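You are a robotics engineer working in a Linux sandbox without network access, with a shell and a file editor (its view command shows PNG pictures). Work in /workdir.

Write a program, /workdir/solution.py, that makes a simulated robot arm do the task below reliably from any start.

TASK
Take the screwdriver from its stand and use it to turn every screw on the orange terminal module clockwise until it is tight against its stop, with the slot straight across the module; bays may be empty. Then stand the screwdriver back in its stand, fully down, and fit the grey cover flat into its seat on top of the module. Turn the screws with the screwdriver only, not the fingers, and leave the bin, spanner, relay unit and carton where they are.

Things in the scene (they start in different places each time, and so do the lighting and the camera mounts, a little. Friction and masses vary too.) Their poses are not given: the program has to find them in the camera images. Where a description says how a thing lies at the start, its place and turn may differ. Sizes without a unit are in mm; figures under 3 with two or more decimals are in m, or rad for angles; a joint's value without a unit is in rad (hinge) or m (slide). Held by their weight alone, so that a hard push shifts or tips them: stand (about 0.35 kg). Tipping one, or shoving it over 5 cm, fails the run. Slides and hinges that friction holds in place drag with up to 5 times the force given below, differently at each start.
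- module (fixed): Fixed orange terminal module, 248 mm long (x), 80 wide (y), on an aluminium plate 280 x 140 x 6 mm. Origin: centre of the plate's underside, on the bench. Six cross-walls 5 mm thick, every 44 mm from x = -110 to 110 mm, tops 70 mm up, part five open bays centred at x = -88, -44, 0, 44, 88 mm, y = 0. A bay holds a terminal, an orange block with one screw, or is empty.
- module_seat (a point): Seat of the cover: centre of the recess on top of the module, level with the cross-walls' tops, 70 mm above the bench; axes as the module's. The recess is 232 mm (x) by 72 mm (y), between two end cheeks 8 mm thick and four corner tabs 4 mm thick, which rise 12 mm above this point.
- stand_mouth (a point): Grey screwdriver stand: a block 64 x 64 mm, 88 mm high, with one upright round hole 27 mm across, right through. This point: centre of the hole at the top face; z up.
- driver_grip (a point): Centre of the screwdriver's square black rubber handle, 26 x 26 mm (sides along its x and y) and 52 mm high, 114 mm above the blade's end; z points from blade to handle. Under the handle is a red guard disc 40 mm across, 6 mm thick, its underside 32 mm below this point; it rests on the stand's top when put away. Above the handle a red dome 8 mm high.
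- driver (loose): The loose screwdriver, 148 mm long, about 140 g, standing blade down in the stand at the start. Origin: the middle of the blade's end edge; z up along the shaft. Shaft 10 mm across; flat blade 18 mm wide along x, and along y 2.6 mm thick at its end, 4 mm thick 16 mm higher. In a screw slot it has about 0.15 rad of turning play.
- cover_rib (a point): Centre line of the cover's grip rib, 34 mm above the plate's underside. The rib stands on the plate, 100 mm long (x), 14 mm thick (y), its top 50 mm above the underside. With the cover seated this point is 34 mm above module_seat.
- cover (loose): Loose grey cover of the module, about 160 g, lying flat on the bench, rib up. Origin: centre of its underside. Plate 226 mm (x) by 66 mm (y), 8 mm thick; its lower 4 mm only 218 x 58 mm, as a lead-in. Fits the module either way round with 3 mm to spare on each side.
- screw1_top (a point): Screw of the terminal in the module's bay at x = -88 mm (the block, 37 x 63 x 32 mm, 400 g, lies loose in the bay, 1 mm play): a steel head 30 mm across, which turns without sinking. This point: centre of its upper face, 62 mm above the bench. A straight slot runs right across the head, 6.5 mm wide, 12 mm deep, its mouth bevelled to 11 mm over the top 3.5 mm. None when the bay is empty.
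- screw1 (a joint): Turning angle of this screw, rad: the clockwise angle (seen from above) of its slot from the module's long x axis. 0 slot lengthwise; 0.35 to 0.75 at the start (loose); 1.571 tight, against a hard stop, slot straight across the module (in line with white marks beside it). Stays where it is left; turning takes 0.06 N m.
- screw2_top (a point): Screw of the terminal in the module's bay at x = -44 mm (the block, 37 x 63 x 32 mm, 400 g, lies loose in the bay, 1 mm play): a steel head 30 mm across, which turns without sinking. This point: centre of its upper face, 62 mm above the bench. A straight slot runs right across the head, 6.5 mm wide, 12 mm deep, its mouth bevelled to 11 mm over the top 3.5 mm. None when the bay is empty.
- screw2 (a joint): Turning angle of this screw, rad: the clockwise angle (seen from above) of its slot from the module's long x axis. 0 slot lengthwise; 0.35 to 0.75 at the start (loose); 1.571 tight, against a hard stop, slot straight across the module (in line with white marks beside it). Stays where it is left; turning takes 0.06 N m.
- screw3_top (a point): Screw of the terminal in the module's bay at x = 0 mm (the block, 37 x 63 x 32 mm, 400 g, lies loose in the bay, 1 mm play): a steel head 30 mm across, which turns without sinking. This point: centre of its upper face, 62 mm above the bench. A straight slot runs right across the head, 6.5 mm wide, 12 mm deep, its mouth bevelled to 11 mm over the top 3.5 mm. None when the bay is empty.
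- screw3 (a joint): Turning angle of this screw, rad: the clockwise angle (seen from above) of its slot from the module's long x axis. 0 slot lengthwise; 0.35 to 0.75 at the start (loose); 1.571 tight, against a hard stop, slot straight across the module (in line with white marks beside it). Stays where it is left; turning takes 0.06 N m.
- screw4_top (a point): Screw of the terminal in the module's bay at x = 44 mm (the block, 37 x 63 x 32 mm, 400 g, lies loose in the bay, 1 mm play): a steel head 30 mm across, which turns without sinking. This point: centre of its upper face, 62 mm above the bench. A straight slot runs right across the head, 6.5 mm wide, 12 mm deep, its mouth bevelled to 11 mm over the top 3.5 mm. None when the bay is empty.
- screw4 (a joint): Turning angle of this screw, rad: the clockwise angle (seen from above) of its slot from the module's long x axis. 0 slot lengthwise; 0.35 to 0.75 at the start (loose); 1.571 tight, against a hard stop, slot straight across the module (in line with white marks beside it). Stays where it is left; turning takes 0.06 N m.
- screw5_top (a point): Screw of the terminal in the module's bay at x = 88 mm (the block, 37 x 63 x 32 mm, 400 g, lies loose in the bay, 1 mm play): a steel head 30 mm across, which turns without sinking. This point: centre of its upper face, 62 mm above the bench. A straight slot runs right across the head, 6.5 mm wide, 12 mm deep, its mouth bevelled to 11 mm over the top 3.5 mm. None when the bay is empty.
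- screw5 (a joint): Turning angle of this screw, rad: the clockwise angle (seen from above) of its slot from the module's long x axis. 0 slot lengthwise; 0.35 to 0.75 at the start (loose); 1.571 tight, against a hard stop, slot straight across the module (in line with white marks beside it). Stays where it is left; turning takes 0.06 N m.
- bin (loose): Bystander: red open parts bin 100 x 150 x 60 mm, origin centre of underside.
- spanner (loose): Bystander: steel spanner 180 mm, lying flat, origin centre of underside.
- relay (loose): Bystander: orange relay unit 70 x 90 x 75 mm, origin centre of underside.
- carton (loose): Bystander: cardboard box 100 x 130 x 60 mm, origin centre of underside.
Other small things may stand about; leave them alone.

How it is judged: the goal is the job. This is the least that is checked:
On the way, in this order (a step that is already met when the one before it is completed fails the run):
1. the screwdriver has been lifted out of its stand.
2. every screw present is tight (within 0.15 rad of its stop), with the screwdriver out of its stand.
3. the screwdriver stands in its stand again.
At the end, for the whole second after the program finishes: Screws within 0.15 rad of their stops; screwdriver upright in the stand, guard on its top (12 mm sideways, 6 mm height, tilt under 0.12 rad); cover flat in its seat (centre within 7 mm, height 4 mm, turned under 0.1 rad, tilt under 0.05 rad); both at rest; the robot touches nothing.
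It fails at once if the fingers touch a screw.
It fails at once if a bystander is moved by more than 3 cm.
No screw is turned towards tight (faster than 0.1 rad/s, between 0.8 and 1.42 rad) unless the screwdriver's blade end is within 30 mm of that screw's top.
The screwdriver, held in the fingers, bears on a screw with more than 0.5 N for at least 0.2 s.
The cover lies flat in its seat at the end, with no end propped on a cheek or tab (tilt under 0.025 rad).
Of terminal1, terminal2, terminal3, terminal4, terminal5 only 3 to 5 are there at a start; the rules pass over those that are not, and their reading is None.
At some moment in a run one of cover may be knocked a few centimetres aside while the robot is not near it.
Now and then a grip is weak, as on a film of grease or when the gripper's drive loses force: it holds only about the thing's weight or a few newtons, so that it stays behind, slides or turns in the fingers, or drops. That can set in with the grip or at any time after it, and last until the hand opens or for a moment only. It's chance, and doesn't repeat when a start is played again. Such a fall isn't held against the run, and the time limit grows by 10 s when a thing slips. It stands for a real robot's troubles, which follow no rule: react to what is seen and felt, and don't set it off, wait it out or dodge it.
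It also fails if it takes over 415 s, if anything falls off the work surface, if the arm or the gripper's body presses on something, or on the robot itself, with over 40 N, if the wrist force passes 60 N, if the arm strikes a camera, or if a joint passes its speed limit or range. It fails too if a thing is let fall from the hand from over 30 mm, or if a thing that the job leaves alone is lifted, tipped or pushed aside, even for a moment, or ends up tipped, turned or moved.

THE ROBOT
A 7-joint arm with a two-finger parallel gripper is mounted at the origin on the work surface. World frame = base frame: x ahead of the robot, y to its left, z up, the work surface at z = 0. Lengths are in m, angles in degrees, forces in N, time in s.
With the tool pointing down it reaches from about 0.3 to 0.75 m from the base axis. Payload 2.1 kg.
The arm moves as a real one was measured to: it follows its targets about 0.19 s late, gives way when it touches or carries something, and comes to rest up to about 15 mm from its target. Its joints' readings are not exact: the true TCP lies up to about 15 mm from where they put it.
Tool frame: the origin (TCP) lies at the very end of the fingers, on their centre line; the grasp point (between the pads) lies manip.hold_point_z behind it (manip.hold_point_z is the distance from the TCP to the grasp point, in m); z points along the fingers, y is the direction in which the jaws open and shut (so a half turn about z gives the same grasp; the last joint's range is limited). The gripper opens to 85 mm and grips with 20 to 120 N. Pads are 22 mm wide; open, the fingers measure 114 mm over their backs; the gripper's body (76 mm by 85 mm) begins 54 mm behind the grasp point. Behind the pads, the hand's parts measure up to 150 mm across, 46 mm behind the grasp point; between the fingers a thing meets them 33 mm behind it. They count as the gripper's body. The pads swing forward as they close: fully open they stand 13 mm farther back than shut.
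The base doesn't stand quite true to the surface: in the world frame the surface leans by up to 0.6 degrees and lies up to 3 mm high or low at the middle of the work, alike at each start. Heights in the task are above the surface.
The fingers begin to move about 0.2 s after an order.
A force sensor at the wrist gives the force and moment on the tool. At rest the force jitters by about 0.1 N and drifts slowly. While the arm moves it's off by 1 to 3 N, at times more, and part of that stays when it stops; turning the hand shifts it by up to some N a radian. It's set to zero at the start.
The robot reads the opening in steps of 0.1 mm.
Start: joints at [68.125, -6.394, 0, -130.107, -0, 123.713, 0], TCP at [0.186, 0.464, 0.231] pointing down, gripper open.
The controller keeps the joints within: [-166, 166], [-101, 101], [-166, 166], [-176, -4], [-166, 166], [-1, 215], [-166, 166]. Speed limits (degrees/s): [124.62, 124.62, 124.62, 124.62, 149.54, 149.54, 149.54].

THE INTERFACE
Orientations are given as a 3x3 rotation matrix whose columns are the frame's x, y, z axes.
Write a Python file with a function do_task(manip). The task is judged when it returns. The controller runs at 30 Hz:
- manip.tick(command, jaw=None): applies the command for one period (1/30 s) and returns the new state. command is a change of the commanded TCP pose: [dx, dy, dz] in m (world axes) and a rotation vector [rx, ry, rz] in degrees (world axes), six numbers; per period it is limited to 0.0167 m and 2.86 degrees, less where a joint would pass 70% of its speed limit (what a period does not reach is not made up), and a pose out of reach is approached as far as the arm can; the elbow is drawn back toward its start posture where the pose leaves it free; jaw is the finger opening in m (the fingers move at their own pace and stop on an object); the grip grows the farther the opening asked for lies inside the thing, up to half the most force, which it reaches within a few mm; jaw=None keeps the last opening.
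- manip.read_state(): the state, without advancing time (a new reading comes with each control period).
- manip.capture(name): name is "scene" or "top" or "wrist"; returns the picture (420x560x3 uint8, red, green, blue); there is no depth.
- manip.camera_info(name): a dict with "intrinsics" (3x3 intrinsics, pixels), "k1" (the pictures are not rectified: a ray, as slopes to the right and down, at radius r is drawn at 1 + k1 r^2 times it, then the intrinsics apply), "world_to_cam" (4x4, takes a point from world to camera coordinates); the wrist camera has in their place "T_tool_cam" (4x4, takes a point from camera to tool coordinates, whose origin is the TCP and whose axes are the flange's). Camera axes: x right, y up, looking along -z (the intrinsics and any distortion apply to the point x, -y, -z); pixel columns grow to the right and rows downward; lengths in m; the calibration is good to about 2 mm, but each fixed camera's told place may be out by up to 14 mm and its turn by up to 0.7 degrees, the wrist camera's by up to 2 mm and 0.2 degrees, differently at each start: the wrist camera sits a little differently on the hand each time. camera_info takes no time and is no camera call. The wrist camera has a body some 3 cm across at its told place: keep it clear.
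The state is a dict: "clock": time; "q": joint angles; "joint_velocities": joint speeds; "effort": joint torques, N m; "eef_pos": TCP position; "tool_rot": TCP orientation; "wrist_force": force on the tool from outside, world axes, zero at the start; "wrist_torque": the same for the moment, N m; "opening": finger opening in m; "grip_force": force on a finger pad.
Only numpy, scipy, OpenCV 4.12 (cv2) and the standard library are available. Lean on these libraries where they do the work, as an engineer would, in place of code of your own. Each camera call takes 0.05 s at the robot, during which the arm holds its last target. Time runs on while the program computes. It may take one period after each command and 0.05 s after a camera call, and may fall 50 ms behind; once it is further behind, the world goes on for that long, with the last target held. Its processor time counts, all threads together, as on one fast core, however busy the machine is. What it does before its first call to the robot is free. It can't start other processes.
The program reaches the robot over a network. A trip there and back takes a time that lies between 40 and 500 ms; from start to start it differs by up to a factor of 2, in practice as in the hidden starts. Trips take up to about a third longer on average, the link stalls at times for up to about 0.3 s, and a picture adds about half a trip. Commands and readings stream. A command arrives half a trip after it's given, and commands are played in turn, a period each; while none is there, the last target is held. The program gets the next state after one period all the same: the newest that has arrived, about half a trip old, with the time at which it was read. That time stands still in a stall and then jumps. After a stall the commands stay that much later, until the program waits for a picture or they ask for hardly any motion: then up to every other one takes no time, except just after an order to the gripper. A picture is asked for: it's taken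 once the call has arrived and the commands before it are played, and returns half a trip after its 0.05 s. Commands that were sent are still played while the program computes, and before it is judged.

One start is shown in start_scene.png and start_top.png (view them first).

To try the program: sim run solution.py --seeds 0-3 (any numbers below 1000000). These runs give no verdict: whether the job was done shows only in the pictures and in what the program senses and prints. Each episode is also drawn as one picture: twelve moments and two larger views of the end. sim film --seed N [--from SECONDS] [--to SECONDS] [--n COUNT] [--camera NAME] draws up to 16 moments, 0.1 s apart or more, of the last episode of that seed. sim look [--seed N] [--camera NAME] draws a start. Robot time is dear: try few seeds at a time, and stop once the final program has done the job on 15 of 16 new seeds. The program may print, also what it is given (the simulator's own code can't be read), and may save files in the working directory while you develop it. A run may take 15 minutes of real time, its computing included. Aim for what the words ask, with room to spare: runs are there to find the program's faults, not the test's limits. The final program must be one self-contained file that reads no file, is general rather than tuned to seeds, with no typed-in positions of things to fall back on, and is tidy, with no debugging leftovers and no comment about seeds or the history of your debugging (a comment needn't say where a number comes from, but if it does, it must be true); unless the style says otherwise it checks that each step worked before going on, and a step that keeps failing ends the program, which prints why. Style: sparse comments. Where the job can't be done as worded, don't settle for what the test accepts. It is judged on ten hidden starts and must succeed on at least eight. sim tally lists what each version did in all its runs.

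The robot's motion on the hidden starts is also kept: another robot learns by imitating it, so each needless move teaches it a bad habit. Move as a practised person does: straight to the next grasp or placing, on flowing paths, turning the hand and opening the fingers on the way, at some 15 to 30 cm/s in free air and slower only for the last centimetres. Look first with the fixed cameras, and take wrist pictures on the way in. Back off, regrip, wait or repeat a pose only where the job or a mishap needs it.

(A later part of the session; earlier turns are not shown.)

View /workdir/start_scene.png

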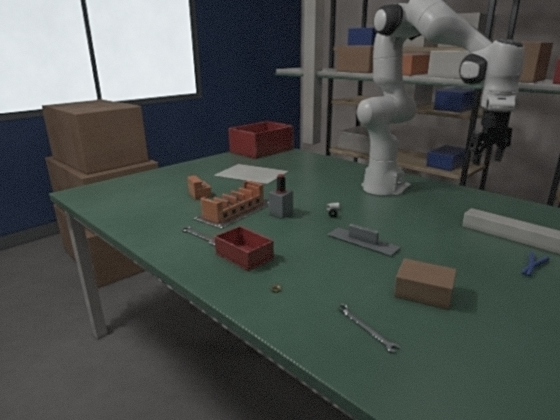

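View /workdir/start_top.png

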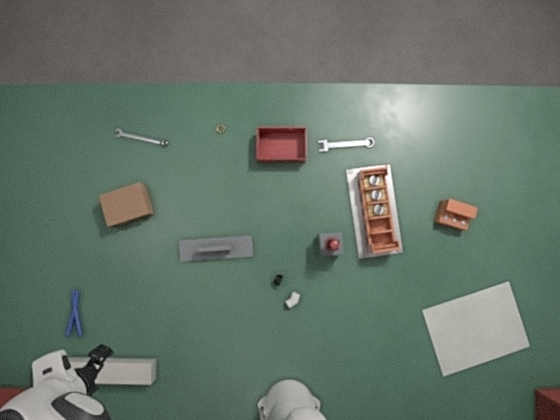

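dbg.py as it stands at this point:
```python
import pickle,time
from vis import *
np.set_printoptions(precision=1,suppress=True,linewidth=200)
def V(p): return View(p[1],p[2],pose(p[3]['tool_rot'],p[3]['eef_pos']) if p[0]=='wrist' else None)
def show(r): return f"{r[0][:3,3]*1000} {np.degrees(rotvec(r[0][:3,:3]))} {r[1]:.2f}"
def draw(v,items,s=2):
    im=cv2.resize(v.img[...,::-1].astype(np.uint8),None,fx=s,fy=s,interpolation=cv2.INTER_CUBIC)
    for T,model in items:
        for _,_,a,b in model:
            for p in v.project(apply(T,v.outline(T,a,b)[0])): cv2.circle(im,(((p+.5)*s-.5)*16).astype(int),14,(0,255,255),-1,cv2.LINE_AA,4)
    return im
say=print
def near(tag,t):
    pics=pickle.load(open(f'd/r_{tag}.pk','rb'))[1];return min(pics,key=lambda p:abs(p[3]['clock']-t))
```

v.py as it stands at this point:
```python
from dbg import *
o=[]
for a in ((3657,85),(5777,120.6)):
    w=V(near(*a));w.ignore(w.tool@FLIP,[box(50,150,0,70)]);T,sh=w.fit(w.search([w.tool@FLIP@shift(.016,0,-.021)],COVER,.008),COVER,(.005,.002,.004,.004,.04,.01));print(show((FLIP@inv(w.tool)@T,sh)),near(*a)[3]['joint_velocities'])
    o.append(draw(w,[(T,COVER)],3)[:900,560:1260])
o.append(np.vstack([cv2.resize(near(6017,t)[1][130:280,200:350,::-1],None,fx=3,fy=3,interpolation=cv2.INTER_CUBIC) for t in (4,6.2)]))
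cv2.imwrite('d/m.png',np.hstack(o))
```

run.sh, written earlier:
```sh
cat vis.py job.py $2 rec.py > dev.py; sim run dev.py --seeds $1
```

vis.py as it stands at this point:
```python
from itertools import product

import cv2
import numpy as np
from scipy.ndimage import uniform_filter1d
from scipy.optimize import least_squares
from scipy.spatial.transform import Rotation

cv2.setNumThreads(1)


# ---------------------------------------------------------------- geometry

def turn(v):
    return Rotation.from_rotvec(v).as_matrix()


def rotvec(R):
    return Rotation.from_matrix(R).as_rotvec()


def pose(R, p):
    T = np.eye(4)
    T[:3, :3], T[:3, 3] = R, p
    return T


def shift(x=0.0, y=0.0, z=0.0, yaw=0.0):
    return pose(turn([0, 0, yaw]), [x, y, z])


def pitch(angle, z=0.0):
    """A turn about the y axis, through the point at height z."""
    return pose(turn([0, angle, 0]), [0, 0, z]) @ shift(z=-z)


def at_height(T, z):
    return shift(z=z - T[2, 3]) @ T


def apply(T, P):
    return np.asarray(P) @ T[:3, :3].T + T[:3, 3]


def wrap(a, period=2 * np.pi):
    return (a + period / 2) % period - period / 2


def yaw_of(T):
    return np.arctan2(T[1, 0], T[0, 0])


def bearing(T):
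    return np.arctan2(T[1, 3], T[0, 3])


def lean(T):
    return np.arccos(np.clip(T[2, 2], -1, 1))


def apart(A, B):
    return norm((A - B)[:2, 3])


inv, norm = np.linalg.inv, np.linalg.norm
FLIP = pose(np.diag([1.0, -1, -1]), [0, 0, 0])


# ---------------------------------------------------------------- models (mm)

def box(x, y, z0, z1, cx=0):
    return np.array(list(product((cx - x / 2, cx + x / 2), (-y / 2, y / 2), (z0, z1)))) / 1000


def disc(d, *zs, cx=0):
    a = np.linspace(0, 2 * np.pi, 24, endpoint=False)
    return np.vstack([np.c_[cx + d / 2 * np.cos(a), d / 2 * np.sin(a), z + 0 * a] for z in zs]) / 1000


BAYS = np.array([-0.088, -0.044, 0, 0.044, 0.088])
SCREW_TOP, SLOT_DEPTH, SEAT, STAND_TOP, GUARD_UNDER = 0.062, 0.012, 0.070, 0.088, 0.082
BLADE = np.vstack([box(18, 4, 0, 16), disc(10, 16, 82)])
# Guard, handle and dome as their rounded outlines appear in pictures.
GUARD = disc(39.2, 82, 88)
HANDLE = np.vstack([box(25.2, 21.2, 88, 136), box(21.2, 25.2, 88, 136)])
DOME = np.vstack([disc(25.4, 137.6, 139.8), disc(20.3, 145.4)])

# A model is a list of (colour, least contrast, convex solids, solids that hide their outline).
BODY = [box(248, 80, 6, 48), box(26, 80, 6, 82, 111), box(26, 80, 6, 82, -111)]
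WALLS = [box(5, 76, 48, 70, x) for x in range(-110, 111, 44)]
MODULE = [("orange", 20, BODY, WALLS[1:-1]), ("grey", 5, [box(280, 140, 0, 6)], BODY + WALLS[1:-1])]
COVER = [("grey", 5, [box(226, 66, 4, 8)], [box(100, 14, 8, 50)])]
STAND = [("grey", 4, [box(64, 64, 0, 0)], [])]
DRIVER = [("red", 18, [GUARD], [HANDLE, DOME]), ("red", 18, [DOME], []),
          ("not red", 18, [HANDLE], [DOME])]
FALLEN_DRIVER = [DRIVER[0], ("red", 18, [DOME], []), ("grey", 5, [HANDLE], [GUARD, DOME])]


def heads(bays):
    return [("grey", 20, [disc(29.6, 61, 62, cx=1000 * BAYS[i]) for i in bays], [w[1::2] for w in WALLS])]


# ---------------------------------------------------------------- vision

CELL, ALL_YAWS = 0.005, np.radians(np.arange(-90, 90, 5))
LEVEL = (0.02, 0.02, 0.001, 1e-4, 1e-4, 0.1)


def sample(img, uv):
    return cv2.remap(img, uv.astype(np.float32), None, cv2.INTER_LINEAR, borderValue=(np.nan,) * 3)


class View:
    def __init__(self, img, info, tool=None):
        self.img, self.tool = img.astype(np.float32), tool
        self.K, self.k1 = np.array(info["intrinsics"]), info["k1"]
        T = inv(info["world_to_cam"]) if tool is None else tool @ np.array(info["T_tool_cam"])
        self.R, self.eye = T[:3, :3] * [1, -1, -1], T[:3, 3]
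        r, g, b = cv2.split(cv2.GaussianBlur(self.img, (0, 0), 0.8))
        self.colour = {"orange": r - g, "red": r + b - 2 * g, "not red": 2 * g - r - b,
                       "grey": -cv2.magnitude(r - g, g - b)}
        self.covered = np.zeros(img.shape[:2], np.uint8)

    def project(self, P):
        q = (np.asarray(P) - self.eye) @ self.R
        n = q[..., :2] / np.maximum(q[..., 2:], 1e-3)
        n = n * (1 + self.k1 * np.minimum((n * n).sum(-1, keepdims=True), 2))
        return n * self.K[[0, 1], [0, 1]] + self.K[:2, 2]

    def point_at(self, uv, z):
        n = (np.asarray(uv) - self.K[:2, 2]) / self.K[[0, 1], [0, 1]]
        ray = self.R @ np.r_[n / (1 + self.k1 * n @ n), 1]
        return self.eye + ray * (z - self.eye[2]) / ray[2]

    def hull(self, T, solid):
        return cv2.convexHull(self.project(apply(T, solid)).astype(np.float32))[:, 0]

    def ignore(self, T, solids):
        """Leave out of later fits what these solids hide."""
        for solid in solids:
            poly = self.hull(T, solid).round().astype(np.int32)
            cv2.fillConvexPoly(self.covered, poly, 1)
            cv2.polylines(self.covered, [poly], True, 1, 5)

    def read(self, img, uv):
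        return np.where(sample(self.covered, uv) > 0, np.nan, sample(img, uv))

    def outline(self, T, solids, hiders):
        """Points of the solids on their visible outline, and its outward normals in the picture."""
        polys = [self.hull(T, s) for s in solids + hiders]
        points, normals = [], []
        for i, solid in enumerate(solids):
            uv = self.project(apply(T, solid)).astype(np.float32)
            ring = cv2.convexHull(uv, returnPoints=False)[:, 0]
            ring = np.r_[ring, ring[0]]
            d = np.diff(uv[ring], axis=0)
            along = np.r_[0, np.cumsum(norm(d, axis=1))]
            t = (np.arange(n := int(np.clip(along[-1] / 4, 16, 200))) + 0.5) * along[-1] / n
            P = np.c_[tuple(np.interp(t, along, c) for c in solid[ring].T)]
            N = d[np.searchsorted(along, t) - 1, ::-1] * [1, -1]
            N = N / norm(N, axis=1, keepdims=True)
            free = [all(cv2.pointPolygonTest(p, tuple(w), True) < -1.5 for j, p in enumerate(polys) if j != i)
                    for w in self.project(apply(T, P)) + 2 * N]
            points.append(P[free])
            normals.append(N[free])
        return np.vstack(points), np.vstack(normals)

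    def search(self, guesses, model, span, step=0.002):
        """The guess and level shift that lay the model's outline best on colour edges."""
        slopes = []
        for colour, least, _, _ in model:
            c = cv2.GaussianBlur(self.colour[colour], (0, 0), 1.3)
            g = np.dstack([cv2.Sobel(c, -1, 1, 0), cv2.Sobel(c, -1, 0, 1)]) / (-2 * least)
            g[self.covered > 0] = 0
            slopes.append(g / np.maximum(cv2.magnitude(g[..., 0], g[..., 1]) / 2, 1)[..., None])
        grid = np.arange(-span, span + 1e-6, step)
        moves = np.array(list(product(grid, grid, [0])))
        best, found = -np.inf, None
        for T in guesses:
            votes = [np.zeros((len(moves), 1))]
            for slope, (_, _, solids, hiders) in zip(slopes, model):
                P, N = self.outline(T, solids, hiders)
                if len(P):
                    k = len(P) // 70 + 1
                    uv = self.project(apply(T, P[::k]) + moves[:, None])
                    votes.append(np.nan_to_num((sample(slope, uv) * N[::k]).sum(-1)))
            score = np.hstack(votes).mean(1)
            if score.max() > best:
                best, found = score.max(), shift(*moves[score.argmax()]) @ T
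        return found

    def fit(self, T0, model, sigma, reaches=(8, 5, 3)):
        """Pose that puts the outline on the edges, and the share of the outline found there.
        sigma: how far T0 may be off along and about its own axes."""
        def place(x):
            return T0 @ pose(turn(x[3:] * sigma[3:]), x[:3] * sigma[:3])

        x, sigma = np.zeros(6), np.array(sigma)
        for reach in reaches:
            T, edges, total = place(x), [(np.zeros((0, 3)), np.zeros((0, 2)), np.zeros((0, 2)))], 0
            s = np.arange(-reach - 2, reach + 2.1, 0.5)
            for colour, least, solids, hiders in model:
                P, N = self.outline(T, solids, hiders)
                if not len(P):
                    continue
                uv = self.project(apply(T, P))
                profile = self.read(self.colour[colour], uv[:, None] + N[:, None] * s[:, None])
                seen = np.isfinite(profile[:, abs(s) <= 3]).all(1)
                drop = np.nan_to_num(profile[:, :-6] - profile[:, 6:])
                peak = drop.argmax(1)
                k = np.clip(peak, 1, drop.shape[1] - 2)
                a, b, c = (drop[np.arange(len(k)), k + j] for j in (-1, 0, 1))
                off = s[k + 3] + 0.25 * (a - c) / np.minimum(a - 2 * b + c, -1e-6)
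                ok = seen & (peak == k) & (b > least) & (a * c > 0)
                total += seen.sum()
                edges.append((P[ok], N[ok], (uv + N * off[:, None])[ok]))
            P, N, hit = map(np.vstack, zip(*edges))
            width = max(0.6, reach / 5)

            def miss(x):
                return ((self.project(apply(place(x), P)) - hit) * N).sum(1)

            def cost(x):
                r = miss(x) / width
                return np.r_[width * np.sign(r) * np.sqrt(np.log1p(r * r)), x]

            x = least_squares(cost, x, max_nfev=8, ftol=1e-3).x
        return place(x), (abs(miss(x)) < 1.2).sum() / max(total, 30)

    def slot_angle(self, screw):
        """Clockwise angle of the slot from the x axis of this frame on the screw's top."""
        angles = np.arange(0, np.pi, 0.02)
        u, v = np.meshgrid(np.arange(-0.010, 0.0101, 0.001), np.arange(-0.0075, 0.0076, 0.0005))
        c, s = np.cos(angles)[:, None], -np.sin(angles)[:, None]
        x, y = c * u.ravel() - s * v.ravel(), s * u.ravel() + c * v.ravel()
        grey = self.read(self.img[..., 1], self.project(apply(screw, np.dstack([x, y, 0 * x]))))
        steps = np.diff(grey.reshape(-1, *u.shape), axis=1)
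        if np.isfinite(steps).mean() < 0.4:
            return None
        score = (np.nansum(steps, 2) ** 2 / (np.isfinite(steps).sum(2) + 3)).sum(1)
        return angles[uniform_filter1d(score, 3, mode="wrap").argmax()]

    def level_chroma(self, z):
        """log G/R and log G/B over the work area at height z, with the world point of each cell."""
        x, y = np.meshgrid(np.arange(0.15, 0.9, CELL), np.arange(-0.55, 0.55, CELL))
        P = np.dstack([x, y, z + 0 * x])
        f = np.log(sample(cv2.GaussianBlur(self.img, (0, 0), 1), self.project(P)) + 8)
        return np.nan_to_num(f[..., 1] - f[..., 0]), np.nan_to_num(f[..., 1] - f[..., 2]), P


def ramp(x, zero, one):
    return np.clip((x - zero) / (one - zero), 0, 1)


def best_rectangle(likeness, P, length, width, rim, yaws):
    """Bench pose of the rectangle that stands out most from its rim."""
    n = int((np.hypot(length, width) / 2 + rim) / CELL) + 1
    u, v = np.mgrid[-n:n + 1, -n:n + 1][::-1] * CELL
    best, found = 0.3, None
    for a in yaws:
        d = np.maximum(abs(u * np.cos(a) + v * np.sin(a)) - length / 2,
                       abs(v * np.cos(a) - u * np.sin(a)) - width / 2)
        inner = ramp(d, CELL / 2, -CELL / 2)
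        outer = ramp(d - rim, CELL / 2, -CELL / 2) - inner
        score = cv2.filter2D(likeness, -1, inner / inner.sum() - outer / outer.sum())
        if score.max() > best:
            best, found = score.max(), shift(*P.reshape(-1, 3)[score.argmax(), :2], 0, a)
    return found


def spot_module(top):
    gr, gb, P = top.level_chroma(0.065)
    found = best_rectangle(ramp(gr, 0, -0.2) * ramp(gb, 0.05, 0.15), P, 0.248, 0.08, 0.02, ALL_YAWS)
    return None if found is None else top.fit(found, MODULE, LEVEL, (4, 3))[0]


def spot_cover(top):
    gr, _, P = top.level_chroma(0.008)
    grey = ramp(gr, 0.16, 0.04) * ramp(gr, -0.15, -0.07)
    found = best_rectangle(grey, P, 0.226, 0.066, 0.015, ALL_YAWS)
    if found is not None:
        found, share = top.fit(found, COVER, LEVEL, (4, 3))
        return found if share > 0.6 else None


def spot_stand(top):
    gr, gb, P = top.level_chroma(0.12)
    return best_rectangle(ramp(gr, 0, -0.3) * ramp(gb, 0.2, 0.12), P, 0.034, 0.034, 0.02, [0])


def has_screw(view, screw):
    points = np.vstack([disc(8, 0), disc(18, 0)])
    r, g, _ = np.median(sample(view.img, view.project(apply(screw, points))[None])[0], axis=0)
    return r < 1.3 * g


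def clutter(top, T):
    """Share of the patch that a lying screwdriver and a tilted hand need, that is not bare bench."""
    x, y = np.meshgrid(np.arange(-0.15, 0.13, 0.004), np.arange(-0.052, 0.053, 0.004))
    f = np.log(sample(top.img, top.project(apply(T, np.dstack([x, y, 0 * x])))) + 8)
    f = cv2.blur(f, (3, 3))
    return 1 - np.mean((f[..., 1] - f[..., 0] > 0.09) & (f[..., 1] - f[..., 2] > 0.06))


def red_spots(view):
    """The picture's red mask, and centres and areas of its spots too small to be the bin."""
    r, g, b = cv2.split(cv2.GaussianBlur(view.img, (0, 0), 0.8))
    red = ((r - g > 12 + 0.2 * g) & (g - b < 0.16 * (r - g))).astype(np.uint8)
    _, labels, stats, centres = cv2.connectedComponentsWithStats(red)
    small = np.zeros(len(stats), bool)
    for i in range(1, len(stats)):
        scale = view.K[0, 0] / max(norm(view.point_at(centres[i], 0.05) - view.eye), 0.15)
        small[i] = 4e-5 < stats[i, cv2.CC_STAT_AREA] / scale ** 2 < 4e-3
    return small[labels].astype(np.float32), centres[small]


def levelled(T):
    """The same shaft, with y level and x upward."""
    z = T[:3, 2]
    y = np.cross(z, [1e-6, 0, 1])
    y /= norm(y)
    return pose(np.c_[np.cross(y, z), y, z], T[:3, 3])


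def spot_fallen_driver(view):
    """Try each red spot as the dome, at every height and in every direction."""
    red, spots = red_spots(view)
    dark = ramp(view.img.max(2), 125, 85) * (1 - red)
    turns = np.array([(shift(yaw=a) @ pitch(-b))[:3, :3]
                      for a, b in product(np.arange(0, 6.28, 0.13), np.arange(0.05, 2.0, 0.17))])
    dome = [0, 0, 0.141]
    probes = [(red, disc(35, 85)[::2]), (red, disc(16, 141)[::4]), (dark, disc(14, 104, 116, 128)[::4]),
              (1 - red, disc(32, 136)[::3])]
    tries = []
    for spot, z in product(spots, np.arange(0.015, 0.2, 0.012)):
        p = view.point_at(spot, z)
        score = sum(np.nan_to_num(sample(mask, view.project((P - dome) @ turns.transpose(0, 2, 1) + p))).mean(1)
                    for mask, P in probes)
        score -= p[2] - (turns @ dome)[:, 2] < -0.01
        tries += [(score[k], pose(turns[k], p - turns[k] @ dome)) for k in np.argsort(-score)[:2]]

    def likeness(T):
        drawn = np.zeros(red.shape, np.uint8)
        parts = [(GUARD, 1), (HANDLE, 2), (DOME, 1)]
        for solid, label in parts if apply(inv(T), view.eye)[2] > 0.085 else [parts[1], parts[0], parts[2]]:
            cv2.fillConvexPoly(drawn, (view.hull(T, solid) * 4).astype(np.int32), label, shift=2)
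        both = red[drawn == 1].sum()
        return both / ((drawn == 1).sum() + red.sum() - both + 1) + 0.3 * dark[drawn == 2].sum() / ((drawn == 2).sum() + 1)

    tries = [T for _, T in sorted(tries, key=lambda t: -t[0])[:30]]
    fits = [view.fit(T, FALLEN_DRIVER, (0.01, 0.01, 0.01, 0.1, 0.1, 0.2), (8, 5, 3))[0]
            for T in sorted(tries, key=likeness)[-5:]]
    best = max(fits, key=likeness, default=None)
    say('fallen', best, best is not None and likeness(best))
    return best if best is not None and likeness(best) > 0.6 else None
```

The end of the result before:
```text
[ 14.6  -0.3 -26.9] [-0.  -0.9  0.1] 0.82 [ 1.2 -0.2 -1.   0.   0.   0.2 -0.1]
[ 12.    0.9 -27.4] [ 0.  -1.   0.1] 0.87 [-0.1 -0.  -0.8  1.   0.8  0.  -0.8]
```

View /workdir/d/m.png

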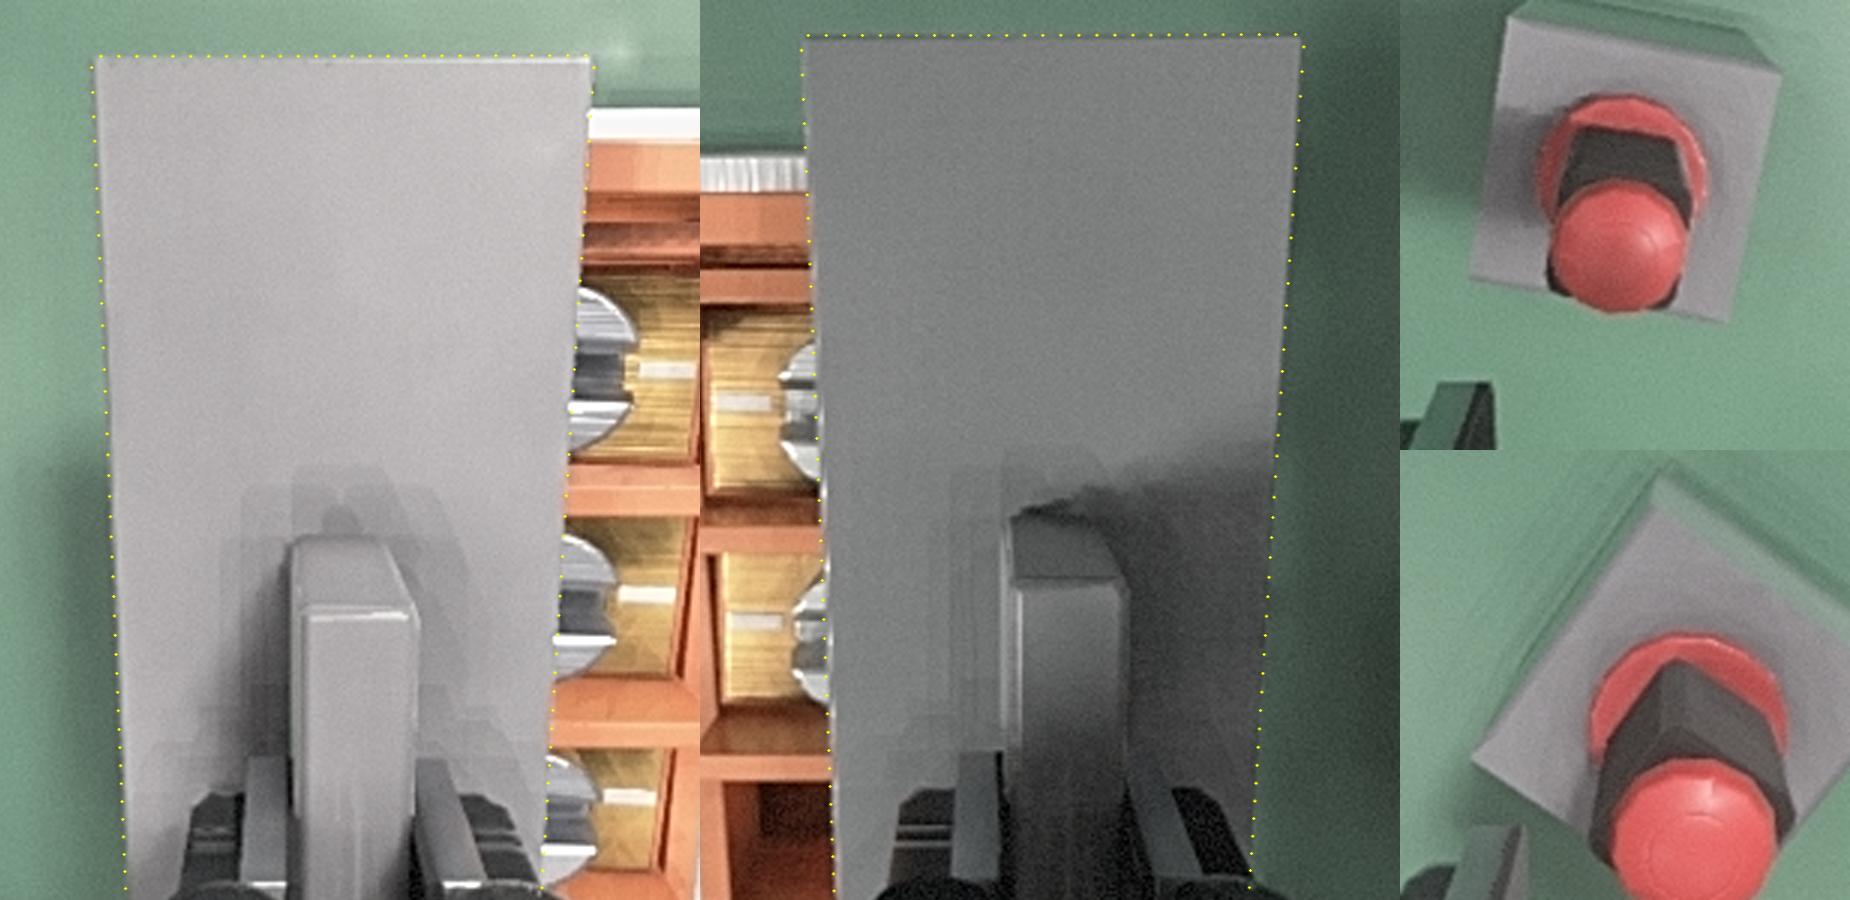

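```bash
cd /workdir; python3 - <<'E'
s=open('vis.py').read()
s=s.replace('''"grey": -cv2.magnitude(r - g, g - b)}''','''"grey": -cv2.magnitude(r - g, g - b), "dark": -r}''')
s=s.replace('''STAND = [("grey", 4, [box(64, 64, 0, 0)], [])]
''','''STAND = [("grey", 4, [box(64, 64, 0, 0)], []), ("grey", 4, [box(64, 64, -88, 0)], [])]
EMPTY_STAND = STAND + [("dark", 12, [disc(27, 0)], [])]
''')
s=s.replace('''FALLEN_DRIVER = [DRIVER[0], ("red", 18, [DOME], []), ("grey", 5, [HANDLE], [GUARD, DOME])]''','''STANDING_DRIVER = DRIVER[:2] + [("dark", 25, [HANDLE], [DOME])]
FALLEN_DRIVER = DRIVER[:2] + [("grey", 5, [HANDLE], [GUARD, DOME])]''')
open('vis.py','w').write(s)
E
cat > v.py <<'E'
from dbg import *
import glob
Q=np.arange(-.8,.8,.08);o=[]
for f in sorted(glob.glob('d/r_*.pk')):
    pics=pickle.load(open(f,'rb'))[1];top=V(pics[0]);d=spot_stand(top)@shift(z=.006);out=f[4:8]
    for i in (1,2):
        v=V(pics[i]);d=v.fit(v.search([d],DRIVER[:2],.055),DRIVER[:2],(.005,.005,.005,1e-4,1e-4,1e-4))[0];v.ignore(d,[GUARD,HANDLE,DOME])
        st,s=v.fit(v.search([shift(*d[:2,3],d[2,3]+.082,a) for a in Q],STAND,.002),STAND,(.003,.003,.003,1e-4,1e-4,.1),(4,3));v.covered[:]=0
        d0=v.search([shift(*d[:3,3],a) for a in Q],STANDING_DRIVER[2:],0)
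        d,s2=v.fit(d0,STANDING_DRIVER,(.003,.003,.003,1e-4,1e-4,.1),(4,3))
        out+=f' | {(d[:3,3]-st[:3,3])*1e3+[0,0,82]} {s:.2f} yaw {np.degrees(yaw_of(d0)):.0f} {np.degrees(yaw_of(d)):.0f} {s2:.2f}'
    for p in pics[3:]:
        if p[0]=='wrist' and .024<p[3]['opening']<.027 and norm(p[3]['eef_pos'][:2]-st[:2,3])<.025 and p[3]['eef_pos'][2]>.18:
            v=V(p);T=v.fit(v.tool@FLIP@shift(z=-.1),DRIVER,(.005,.002,.005,.005,.05,.01),(12,6,3))[0];v.ignore(T,[GUARD,HANDLE,DOME,BLADE]);v.ignore(v.tool@FLIP,[box(50,150,0,70)])
            a,s=v.fit(v.search([st],EMPTY_STAND,.02),EMPTY_STAND,(.01,.01,.003,1e-4,1e-4,.2));out+=f' || {(a-st)[:3,3]*1e3} {s:.2f}'
            o.append(draw(v,[(a,EMPTY_STAND)],2)[180:520,420:760]);break
    print(out)
o+=[o[0]*0]*5
cv2.imwrite('d/m.png',np.vstack([np.hstack(o[i:i+5]) for i in range(0,len(o)-5,5)]))
E
python3 v.py
```

View /workdir/d/m.png

```text
1184 | [ 1.2  0.7 -2.5] 0.84 yaw -9 -6 0.73 | [ 0.9  0.6 -1.5] 0.81 yaw -5 -5 0.66 || [ 1.1 -3.5  0.2] 0.78
1509 | [ 0.7  0.3 -1. ] 0.80 yaw -23 -23 0.78 | [ 0.4  0.3 -1.6] 0.79 yaw -28 -25 0.60 || [ 0.8 -4.9 -1.2] 0.80
1752 | [ 1.   0.7 -1.3] 0.82 yaw 23 18 0.82 | [-0.2  0.9  2.3] 0.82 yaw 9 15 0.70 || [ 0.7 -3.3  0.6] 0.77
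2067 | [-0.1  0.8 -3.1] 0.81 yaw 23 13 0.77 | [-0.4  1.2 -0.8] 0.69 yaw 14 14 0.59
2108 | [ 0.6  0.7 -1.4] 0.84 yaw -23 -21 0.83 | [ 0.9  0.1 -1.7] 0.84 yaw -23 -21 0.79 || [ 0.5 -1.  -0.5] 0.71
3400 | [ 1.6  1.2 -3.3] 0.82 yaw -18 -16 0.72 | [ 1.2  0.2 -2.5] 0.83 yaw -14 -16 0.70
3657 | [ 1.   0.7 -2.1] 0.83 yaw -18 -18 0.70 | [ 1.   0.5 -1.8] 0.83 yaw -14 -12 0.66 || [-0.9 -2.5 -1. ] 0.80
4764 | [ 1.2  1.  -3. ] 0.84 yaw 32 27 0.63 | [ 0.1  1.3 -0.4] 0.83 yaw 28 26 0.67 || [ 3.8 -1.1 -0. ] 0.80
5007 | [ 0.4  0.8 -1.1] 0.85 yaw -32 -33 0.86 | [ 0.4 -0.  -0.9] 0.82 yaw -32 -32 0.77 || [ 1.  -0.4 -1.2] 0.73
5777 | [ 1.4  0.2 -2. ] 0.84 yaw -14 -14 0.78 | [ 0.8  0.4 -1. ] 0.84 yaw -9 -12 0.71 || [-9.6 -7.1 -1.6] 0.65
6017 | [ 1.1  0.4 -3.7] 0.83 yaw -9 -9 0.80 | [-0.1 -0.8 -1.3] 0.80 yaw -9 -10 0.83 || [ 2.8 -2.8  0.4] 0.64
6206 | [ 1.6  1.  -5.2] 0.84 yaw -23 -21 0.67 | [ 1.3  0.1 -2.7] 0.83 yaw -18 -18 0.68 || [ 1.  -4.5  0.1] 0.76
8409 | [ 0.3  0.6 -1.3] 0.79 yaw 23 20 0.86 | [ 0.1  1.2 -0.8] 0.84 yaw 18 21 0.60 || [ 0.3 -2.2 -2.2] 0.84
9811 | [ 1.8  0.8 -5. ] 0.84 yaw 18 18 0.67 | [ 0.5  1.5 -0.7] 0.81 yaw 18 20 0.66 || [ 0.8 -1.9  0.3] 0.77
```

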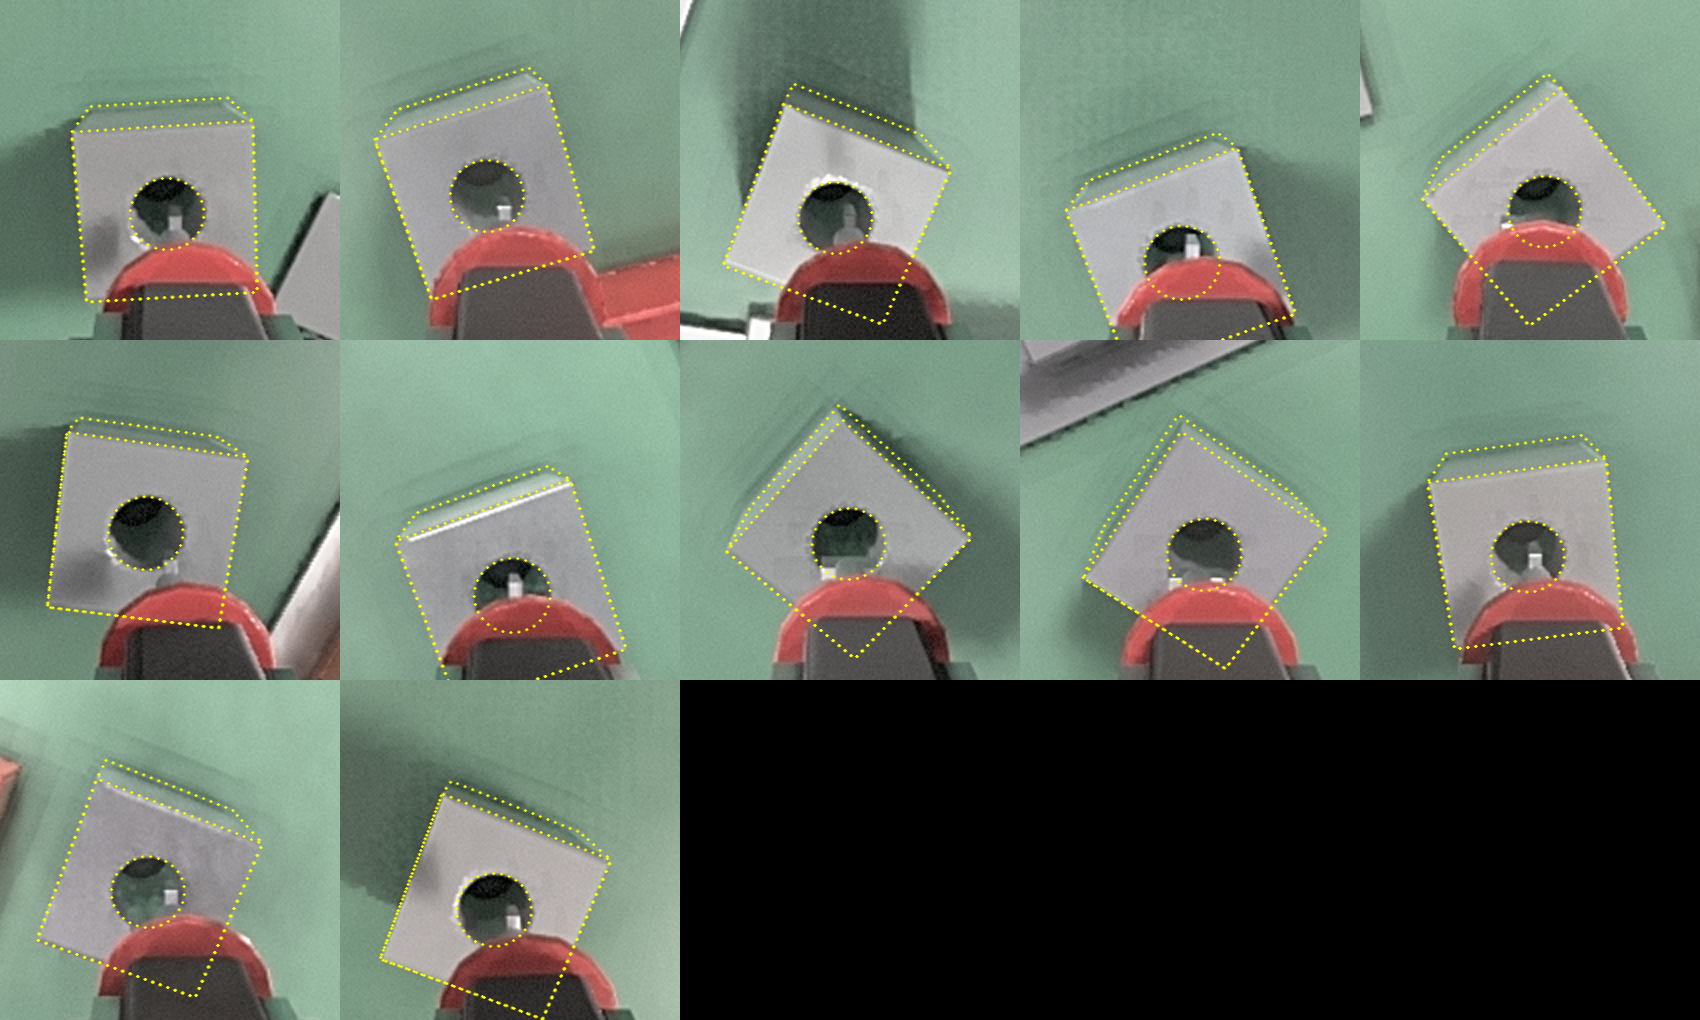

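```bash
cd /workdir && ls && cat vis.py
```

```bash
cd /workdir && cat -n job.py | head -420
```

```bash
cd /workdir && cat -n job.py | tail -n +421; cat run.sh rec.py hook1.py dbg.py tr.py
```

```text
arm.py
base.py
d
dbg.py
dev.py
fake.py
fit.py
hook1.py
id2.py
id3.py
id4.py
ident.py
job.py
kin.py
pics
plot.py
probe0.py
probe1.py
probe2.py
rec.py
run.sh
start_scene.png
start_top.png
tr.py
v.py
v2.py
vis.py
from itertools import product

import cv2
import numpy as np
from scipy.ndimage import uniform_filter1d
from scipy.optimize import least_squares
from scipy.spatial.transform import Rotation

cv2.setNumThreads(1)


# ---------------------------------------------------------------- geometry

def turn(v):
    return Rotation.from_rotvec(v).as_matrix()


def rotvec(R):
    return Rotation.from_matrix(R).as_rotvec()


def pose(R, p):
    T = np.eye(4)
    T[:3, :3], T[:3, 3] = R, p
    return T


def shift(x=0.0, y=0.0, z=0.0, yaw=0.0):
    return pose(turn([0, 0, yaw]), [x, y, z])


def pitch(angle, z=0.0):
    """A turn about the y axis, through the point at height z."""
    return pose(turn([0, angle, 0]), [0, 0, z]) @ shift(z=-z)


def at_height(T, z):
    return shift(z=z - T[2, 3]) @ T


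def apply(T, P):
    return np.asarray(P) @ T[:3, :3].T + T[:3, 3]


def wrap(a, period=2 * np.pi):
    return (a + period / 2) % period - period / 2


def yaw_of(T):
    return np.arctan2(T[1, 0], T[0, 0])


def bearing(T):
    return np.arctan2(T[1, 3], T[0, 3])


def lean(T):
    return np.arccos(np.clip(T[2, 2], -1, 1))


def apart(A, B):
    return norm((A - B)[:2, 3])


inv, norm = np.linalg.inv, np.linalg.norm
FLIP = pose(np.diag([1.0, -1, -1]), [0, 0, 0])


# ---------------------------------------------------------------- models (mm)

def box(x, y, z0, z1, cx=0):
    return np.array(list(product((cx - x / 2, cx + x / 2), (-y / 2, y / 2), (z0, z1)))) / 1000


def disc(d, *zs, cx=0):
    a = np.linspace(0, 2 * np.pi, 24, endpoint=False)
    return np.vstack([np.c_[cx + d / 2 * np.cos(a), d / 2 * np.sin(a), z + 0 * a] for z in zs]) / 1000


BAYS = np.array([-0.088, -0.044, 0, 0.044, 0.088])
SCREW_TOP, SLOT_DEPTH, SEAT, STAND_TOP, GUARD_UNDER = 0.062, 0.012, 0.070, 0.088, 0.082
BLADE = np.vstack([box(18, 4, 0, 16), disc(10, 16, 82)])
# Guard, handle and dome as their rounded outlines appear in pictures.
GUARD = disc(39.2, 82, 88)
HANDLE = np.vstack([box(25.2, 21.2, 88, 136), box(21.2, 25.2, 88, 136)])
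DOME = np.vstack([disc(25.4, 137.6, 139.8), disc(20.3, 145.4)])

# A model is a list of (colour, least contrast, convex solids, solids that hide their outline).
BODY = [box(248, 80, 6, 48), box(26, 80, 6, 82, 111), box(26, 80, 6, 82, -111)]
WALLS = [box(5, 76, 48, 70, x) for x in range(-110, 111, 44)]
MODULE = [("orange", 20, BODY, WALLS[1:-1]), ("grey", 5, [box(280, 140, 0, 6)], BODY + WALLS[1:-1])]
COVER = [("grey", 5, [box(226, 66, 4, 8)], [box(100, 14, 8, 50)])]
STAND = [("grey", 4, [box(64, 64, 0, 0)], []), ("grey", 4, [box(64, 64, -88, 0)], [])]
EMPTY_STAND = STAND + [("dark", 12, [disc(27, 0)], [])]
DRIVER = [("red", 18, [GUARD], [HANDLE, DOME]), ("red", 18, [DOME], []),
          ("not red", 18, [HANDLE], [DOME])]
STANDING_DRIVER = DRIVER[:2] + [("dark", 25, [HANDLE], [DOME])]
FALLEN_DRIVER = DRIVER[:2] + [("grey", 5, [HANDLE], [GUARD, DOME])]


def heads(bays):
    return [("grey", 20, [disc(29.6, 61, 62, cx=1000 * BAYS[i]) for i in bays], [w[1::2] for w in WALLS])]


# ---------------------------------------------------------------- vision

CELL, ALL_YAWS = 0.005, np.radians(np.arange(-90, 90, 5))
LEVEL = (0.02, 0.02, 0.001, 1e-4, 1e-4, 0.1)


def sample(img, uv):
    return cv2.remap(img, uv.astype(np.float32), None, cv2.INTER_LINEAR, borderValue=(np.nan,) * 3)


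class View:
    def __init__(self, img, info, tool=None):
        self.img, self.tool = img.astype(np.float32), tool
        self.K, self.k1 = np.array(info["intrinsics"]), info["k1"]
        T = inv(info["world_to_cam"]) if tool is None else tool @ np.array(info["T_tool_cam"])
        self.R, self.eye = T[:3, :3] * [1, -1, -1], T[:3, 3]
        r, g, b = cv2.split(cv2.GaussianBlur(self.img, (0, 0), 0.8))
        self.colour = {"orange": r - g, "red": r + b - 2 * g, "not red": 2 * g - r - b,
                       "grey": -cv2.magnitude(r - g, g - b), "dark": -r}
        self.covered = np.zeros(img.shape[:2], np.uint8)

    def project(self, P):
        q = (np.asarray(P) - self.eye) @ self.R
        n = q[..., :2] / np.maximum(q[..., 2:], 1e-3)
        n = n * (1 + self.k1 * np.minimum((n * n).sum(-1, keepdims=True), 2))
        return n * self.K[[0, 1], [0, 1]] + self.K[:2, 2]

    def point_at(self, uv, z):
        n = (np.asarray(uv) - self.K[:2, 2]) / self.K[[0, 1], [0, 1]]
        ray = self.R @ np.r_[n / (1 + self.k1 * n @ n), 1]
        return self.eye + ray * (z - self.eye[2]) / ray[2]

    def hull(self, T, solid):
        return cv2.convexHull(self.project(apply(T, solid)).astype(np.float32))[:, 0]

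    def ignore(self, T, solids):
        """Leave out of later fits what these solids hide."""
        for solid in solids:
            poly = self.hull(T, solid).round().astype(np.int32)
            cv2.fillConvexPoly(self.covered, poly, 1)
            cv2.polylines(self.covered, [poly], True, 1, 5)

    def read(self, img, uv):
        return np.where(sample(self.covered, uv) > 0, np.nan, sample(img, uv))

    def outline(self, T, solids, hiders):
        """Points of the solids on their visible outline, and its outward normals in the picture."""
        polys = [self.hull(T, s) for s in solids + hiders]
        points, normals = [], []
        for i, solid in enumerate(solids):
            uv = self.project(apply(T, solid)).astype(np.float32)
            ring = cv2.convexHull(uv, returnPoints=False)[:, 0]
            ring = np.r_[ring, ring[0]]
            d = np.diff(uv[ring], axis=0)
            along = np.r_[0, np.cumsum(norm(d, axis=1))]
            t = (np.arange(n := int(np.clip(along[-1] / 4, 16, 200))) + 0.5) * along[-1] / n
            P = np.c_[tuple(np.interp(t, along, c) for c in solid[ring].T)]
            N = d[np.searchsorted(along, t) - 1, ::-1] * [1, -1]
            N = N / norm(N, axis=1, keepdims=True)
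            free = [all(cv2.pointPolygonTest(p, tuple(w), True) < -1.5 for j, p in enumerate(polys) if j != i)
                    for w in self.project(apply(T, P)) + 2 * N]
            points.append(P[free])
            normals.append(N[free])
        return np.vstack(points), np.vstack(normals)

    def search(self, guesses, model, span, step=0.002):
        """The guess and level shift that lay the model's outline best on colour edges."""
        slopes = []
        for colour, least, _, _ in model:
            c = cv2.GaussianBlur(self.colour[colour], (0, 0), 1.3)
            g = np.dstack([cv2.Sobel(c, -1, 1, 0), cv2.Sobel(c, -1, 0, 1)]) / (-2 * least)
            g[self.covered > 0] = 0
            slopes.append(g / np.maximum(cv2.magnitude(g[..., 0], g[..., 1]) / 2, 1)[..., None])
        grid = np.arange(-span, span + 1e-6, step)
        moves = np.array(list(product(grid, grid, [0])))
        best, found = -np.inf, None
        for T in guesses:
            votes = [np.zeros((len(moves), 1))]
            for slope, (_, _, solids, hiders) in zip(slopes, model):
                P, N = self.outline(T, solids, hiders)
                if len(P):
                    k = len(P) // 70 + 1
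                    uv = self.project(apply(T, P[::k]) + moves[:, None])
                    votes.append(np.nan_to_num((sample(slope, uv) * N[::k]).sum(-1)))
            score = np.hstack(votes).mean(1)
            if score.max() > best:
                best, found = score.max(), shift(*moves[score.argmax()]) @ T
        return found

    def fit(self, T0, model, sigma, reaches=(8, 5, 3)):
        """Pose that puts the outline on the edges, and the share of the outline found there.
        sigma: how far T0 may be off along and about its own axes."""
        def place(x):
            return T0 @ pose(turn(x[3:] * sigma[3:]), x[:3] * sigma[:3])

        x, sigma = np.zeros(6), np.array(sigma)
        for reach in reaches:
            T, edges, total = place(x), [(np.zeros((0, 3)), np.zeros((0, 2)), np.zeros((0, 2)))], 0
            s = np.arange(-reach - 2, reach + 2.1, 0.5)
            for colour, least, solids, hiders in model:
                P, N = self.outline(T, solids, hiders)
                if not len(P):
                    continue
                uv = self.project(apply(T, P))
                profile = self.read(self.colour[colour], uv[:, None] + N[:, None] * s[:, None])
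                seen = np.isfinite(profile[:, abs(s) <= 3]).all(1)
                drop = np.nan_to_num(profile[:, :-6] - profile[:, 6:])
                peak = drop.argmax(1)
                k = np.clip(peak, 1, drop.shape[1] - 2)
                a, b, c = (drop[np.arange(len(k)), k + j] for j in (-1, 0, 1))
                off = s[k + 3] + 0.25 * (a - c) / np.minimum(a - 2 * b + c, -1e-6)
                ok = seen & (peak == k) & (b > least) & (a * c > 0)
                total += seen.sum()
                edges.append((P[ok], N[ok], (uv + N * off[:, None])[ok]))
            P, N, hit = map(np.vstack, zip(*edges))
            width = max(0.6, reach / 5)

            def miss(x):
                return ((self.project(apply(place(x), P)) - hit) * N).sum(1)

            def cost(x):
                r = miss(x) / width
                return np.r_[width * np.sign(r) * np.sqrt(np.log1p(r * r)), x]

            x = least_squares(cost, x, max_nfev=8, ftol=1e-3).x
        return place(x), (abs(miss(x)) < 1.2).sum() / max(total, 30)

    def slot_angle(self, screw):
        """Clockwise angle of the slot from the x axis of this frame on the screw's top."""
        angles = np.arange(0, np.pi, 0.02)
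        u, v = np.meshgrid(np.arange(-0.010, 0.0101, 0.001), np.arange(-0.0075, 0.0076, 0.0005))
        c, s = np.cos(angles)[:, None], -np.sin(angles)[:, None]
        x, y = c * u.ravel() - s * v.ravel(), s * u.ravel() + c * v.ravel()
        grey = self.read(self.img[..., 1], self.project(apply(screw, np.dstack([x, y, 0 * x]))))
        steps = np.diff(grey.reshape(-1, *u.shape), axis=1)
        if np.isfinite(steps).mean() < 0.4:
            return None
        score = (np.nansum(steps, 2) ** 2 / (np.isfinite(steps).sum(2) + 3)).sum(1)
        return angles[uniform_filter1d(score, 3, mode="wrap").argmax()]

    def level_chroma(self, z):
        """log G/R and log G/B over the work area at height z, with the world point of each cell."""
        x, y = np.meshgrid(np.arange(0.15, 0.9, CELL), np.arange(-0.55, 0.55, CELL))
        P = np.dstack([x, y, z + 0 * x])
        f = np.log(sample(cv2.GaussianBlur(self.img, (0, 0), 1), self.project(P)) + 8)
        return np.nan_to_num(f[..., 1] - f[..., 0]), np.nan_to_num(f[..., 1] - f[..., 2]), P


def ramp(x, zero, one):
    return np.clip((x - zero) / (one - zero), 0, 1)


def best_rectangle(likeness, P, length, width, rim, yaws):
    """Bench pose of the rectangle that stands out most from its rim."""
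    n = int((np.hypot(length, width) / 2 + rim) / CELL) + 1
    u, v = np.mgrid[-n:n + 1, -n:n + 1][::-1] * CELL
    best, found = 0.3, None
    for a in yaws:
        d = np.maximum(abs(u * np.cos(a) + v * np.sin(a)) - length / 2,
                       abs(v * np.cos(a) - u * np.sin(a)) - width / 2)
        inner = ramp(d, CELL / 2, -CELL / 2)
        outer = ramp(d - rim, CELL / 2, -CELL / 2) - inner
        score = cv2.filter2D(likeness, -1, inner / inner.sum() - outer / outer.sum())
        if score.max() > best:
            best, found = score.max(), shift(*P.reshape(-1, 3)[score.argmax(), :2], 0, a)
    return found


def spot_module(top):
    gr, gb, P = top.level_chroma(0.065)
    found = best_rectangle(ramp(gr, 0, -0.2) * ramp(gb, 0.05, 0.15), P, 0.248, 0.08, 0.02, ALL_YAWS)
    return None if found is None else top.fit(found, MODULE, LEVEL, (4, 3))[0]


def spot_cover(top):
    gr, _, P = top.level_chroma(0.008)
    grey = ramp(gr, 0.16, 0.04) * ramp(gr, -0.15, -0.07)
    found = best_rectangle(grey, P, 0.226, 0.066, 0.015, ALL_YAWS)
    if found is not None:
        found, share = top.fit(found, COVER, LEVEL, (4, 3))
        return found if share > 0.6 else None


def spot_stand(top):
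    gr, gb, P = top.level_chroma(0.12)
    return best_rectangle(ramp(gr, 0, -0.3) * ramp(gb, 0.2, 0.12), P, 0.034, 0.034, 0.02, [0])


def has_screw(view, screw):
    points = np.vstack([disc(8, 0), disc(18, 0)])
    r, g, _ = np.median(sample(view.img, view.project(apply(screw, points))[None])[0], axis=0)
    return r < 1.3 * g


def clutter(top, T):
    """Share of the patch that a lying screwdriver and a tilted hand need, that is not bare bench."""
    x, y = np.meshgrid(np.arange(-0.15, 0.13, 0.004), np.arange(-0.052, 0.053, 0.004))
    f = np.log(sample(top.img, top.project(apply(T, np.dstack([x, y, 0 * x])))) + 8)
    f = cv2.blur(f, (3, 3))
    return 1 - np.mean((f[..., 1] - f[..., 0] > 0.09) & (f[..., 1] - f[..., 2] > 0.06))


def red_spots(view):
    """The picture's red mask, and centres and areas of its spots too small to be the bin."""
    r, g, b = cv2.split(cv2.GaussianBlur(view.img, (0, 0), 0.8))
    red = ((r - g > 12 + 0.2 * g) & (g - b < 0.16 * (r - g))).astype(np.uint8)
    _, labels, stats, centres = cv2.connectedComponentsWithStats(red)
    small = np.zeros(len(stats), bool)
    for i in range(1, len(stats)):
        scale = view.K[0, 0] / max(norm(view.point_at(centres[i], 0.05) - view.eye), 0.15)
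        small[i] = 4e-5 < stats[i, cv2.CC_STAT_AREA] / scale ** 2 < 4e-3
    return small[labels].astype(np.float32), centres[small]


def levelled(T):
    """The same shaft, with y level and x upward."""
    z = T[:3, 2]
    y = np.cross(z, [1e-6, 0, 1])
    y /= norm(y)
    return pose(np.c_[np.cross(y, z), y, z], T[:3, 3])


def spot_fallen_driver(view):
    """Try each red spot as the dome, at every height and in every direction."""
    red, spots = red_spots(view)
    dark = ramp(view.img.max(2), 125, 85) * (1 - red)
    turns = np.array([(shift(yaw=a) @ pitch(-b))[:3, :3]
                      for a, b in product(np.arange(0, 6.28, 0.13), np.arange(0.05, 2.0, 0.17))])
    dome = [0, 0, 0.141]
    probes = [(red, disc(35, 85)[::2]), (red, disc(16, 141)[::4]), (dark, disc(14, 104, 116, 128)[::4]),
              (1 - red, disc(32, 136)[::3])]
    tries = []
    for spot, z in product(spots, np.arange(0.015, 0.2, 0.012)):
        p = view.point_at(spot, z)
        score = sum(np.nan_to_num(sample(mask, view.project((P - dome) @ turns.transpose(0, 2, 1) + p))).mean(1)
                    for mask, P in probes)
        score -= p[2] - (turns @ dome)[:, 2] < -0.01
        tries += [(score[k], pose(turns[k], p - turns[k] @ dome)) for k in np.argsort(-score)[:2]]

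    def likeness(T):
        drawn = np.zeros(red.shape, np.uint8)
        parts = [(GUARD, 1), (HANDLE, 2), (DOME, 1)]
        for solid, label in parts if apply(inv(T), view.eye)[2] > 0.085 else [parts[1], parts[0], parts[2]]:
            cv2.fillConvexPoly(drawn, (view.hull(T, solid) * 4).astype(np.int32), label, shift=2)
        both = red[drawn == 1].sum()
        return both / ((drawn == 1).sum() + red.sum() - both + 1) + 0.3 * dark[drawn == 2].sum() / ((drawn == 2).sum() + 1)

    tries = [T for _, T in sorted(tries, key=lambda t: -t[0])[:30]]
    fits = [view.fit(T, FALLEN_DRIVER, (0.01, 0.01, 0.01, 0.1, 0.1, 0.2), (8, 5, 3))[0]
            for T in sorted(tries, key=likeness)[-5:]]
    best = max(fits, key=likeness, default=None)
    say('fallen', best, best is not None and likeness(best))
    return best if best is not None and likeness(best) > 0.6 else None
```

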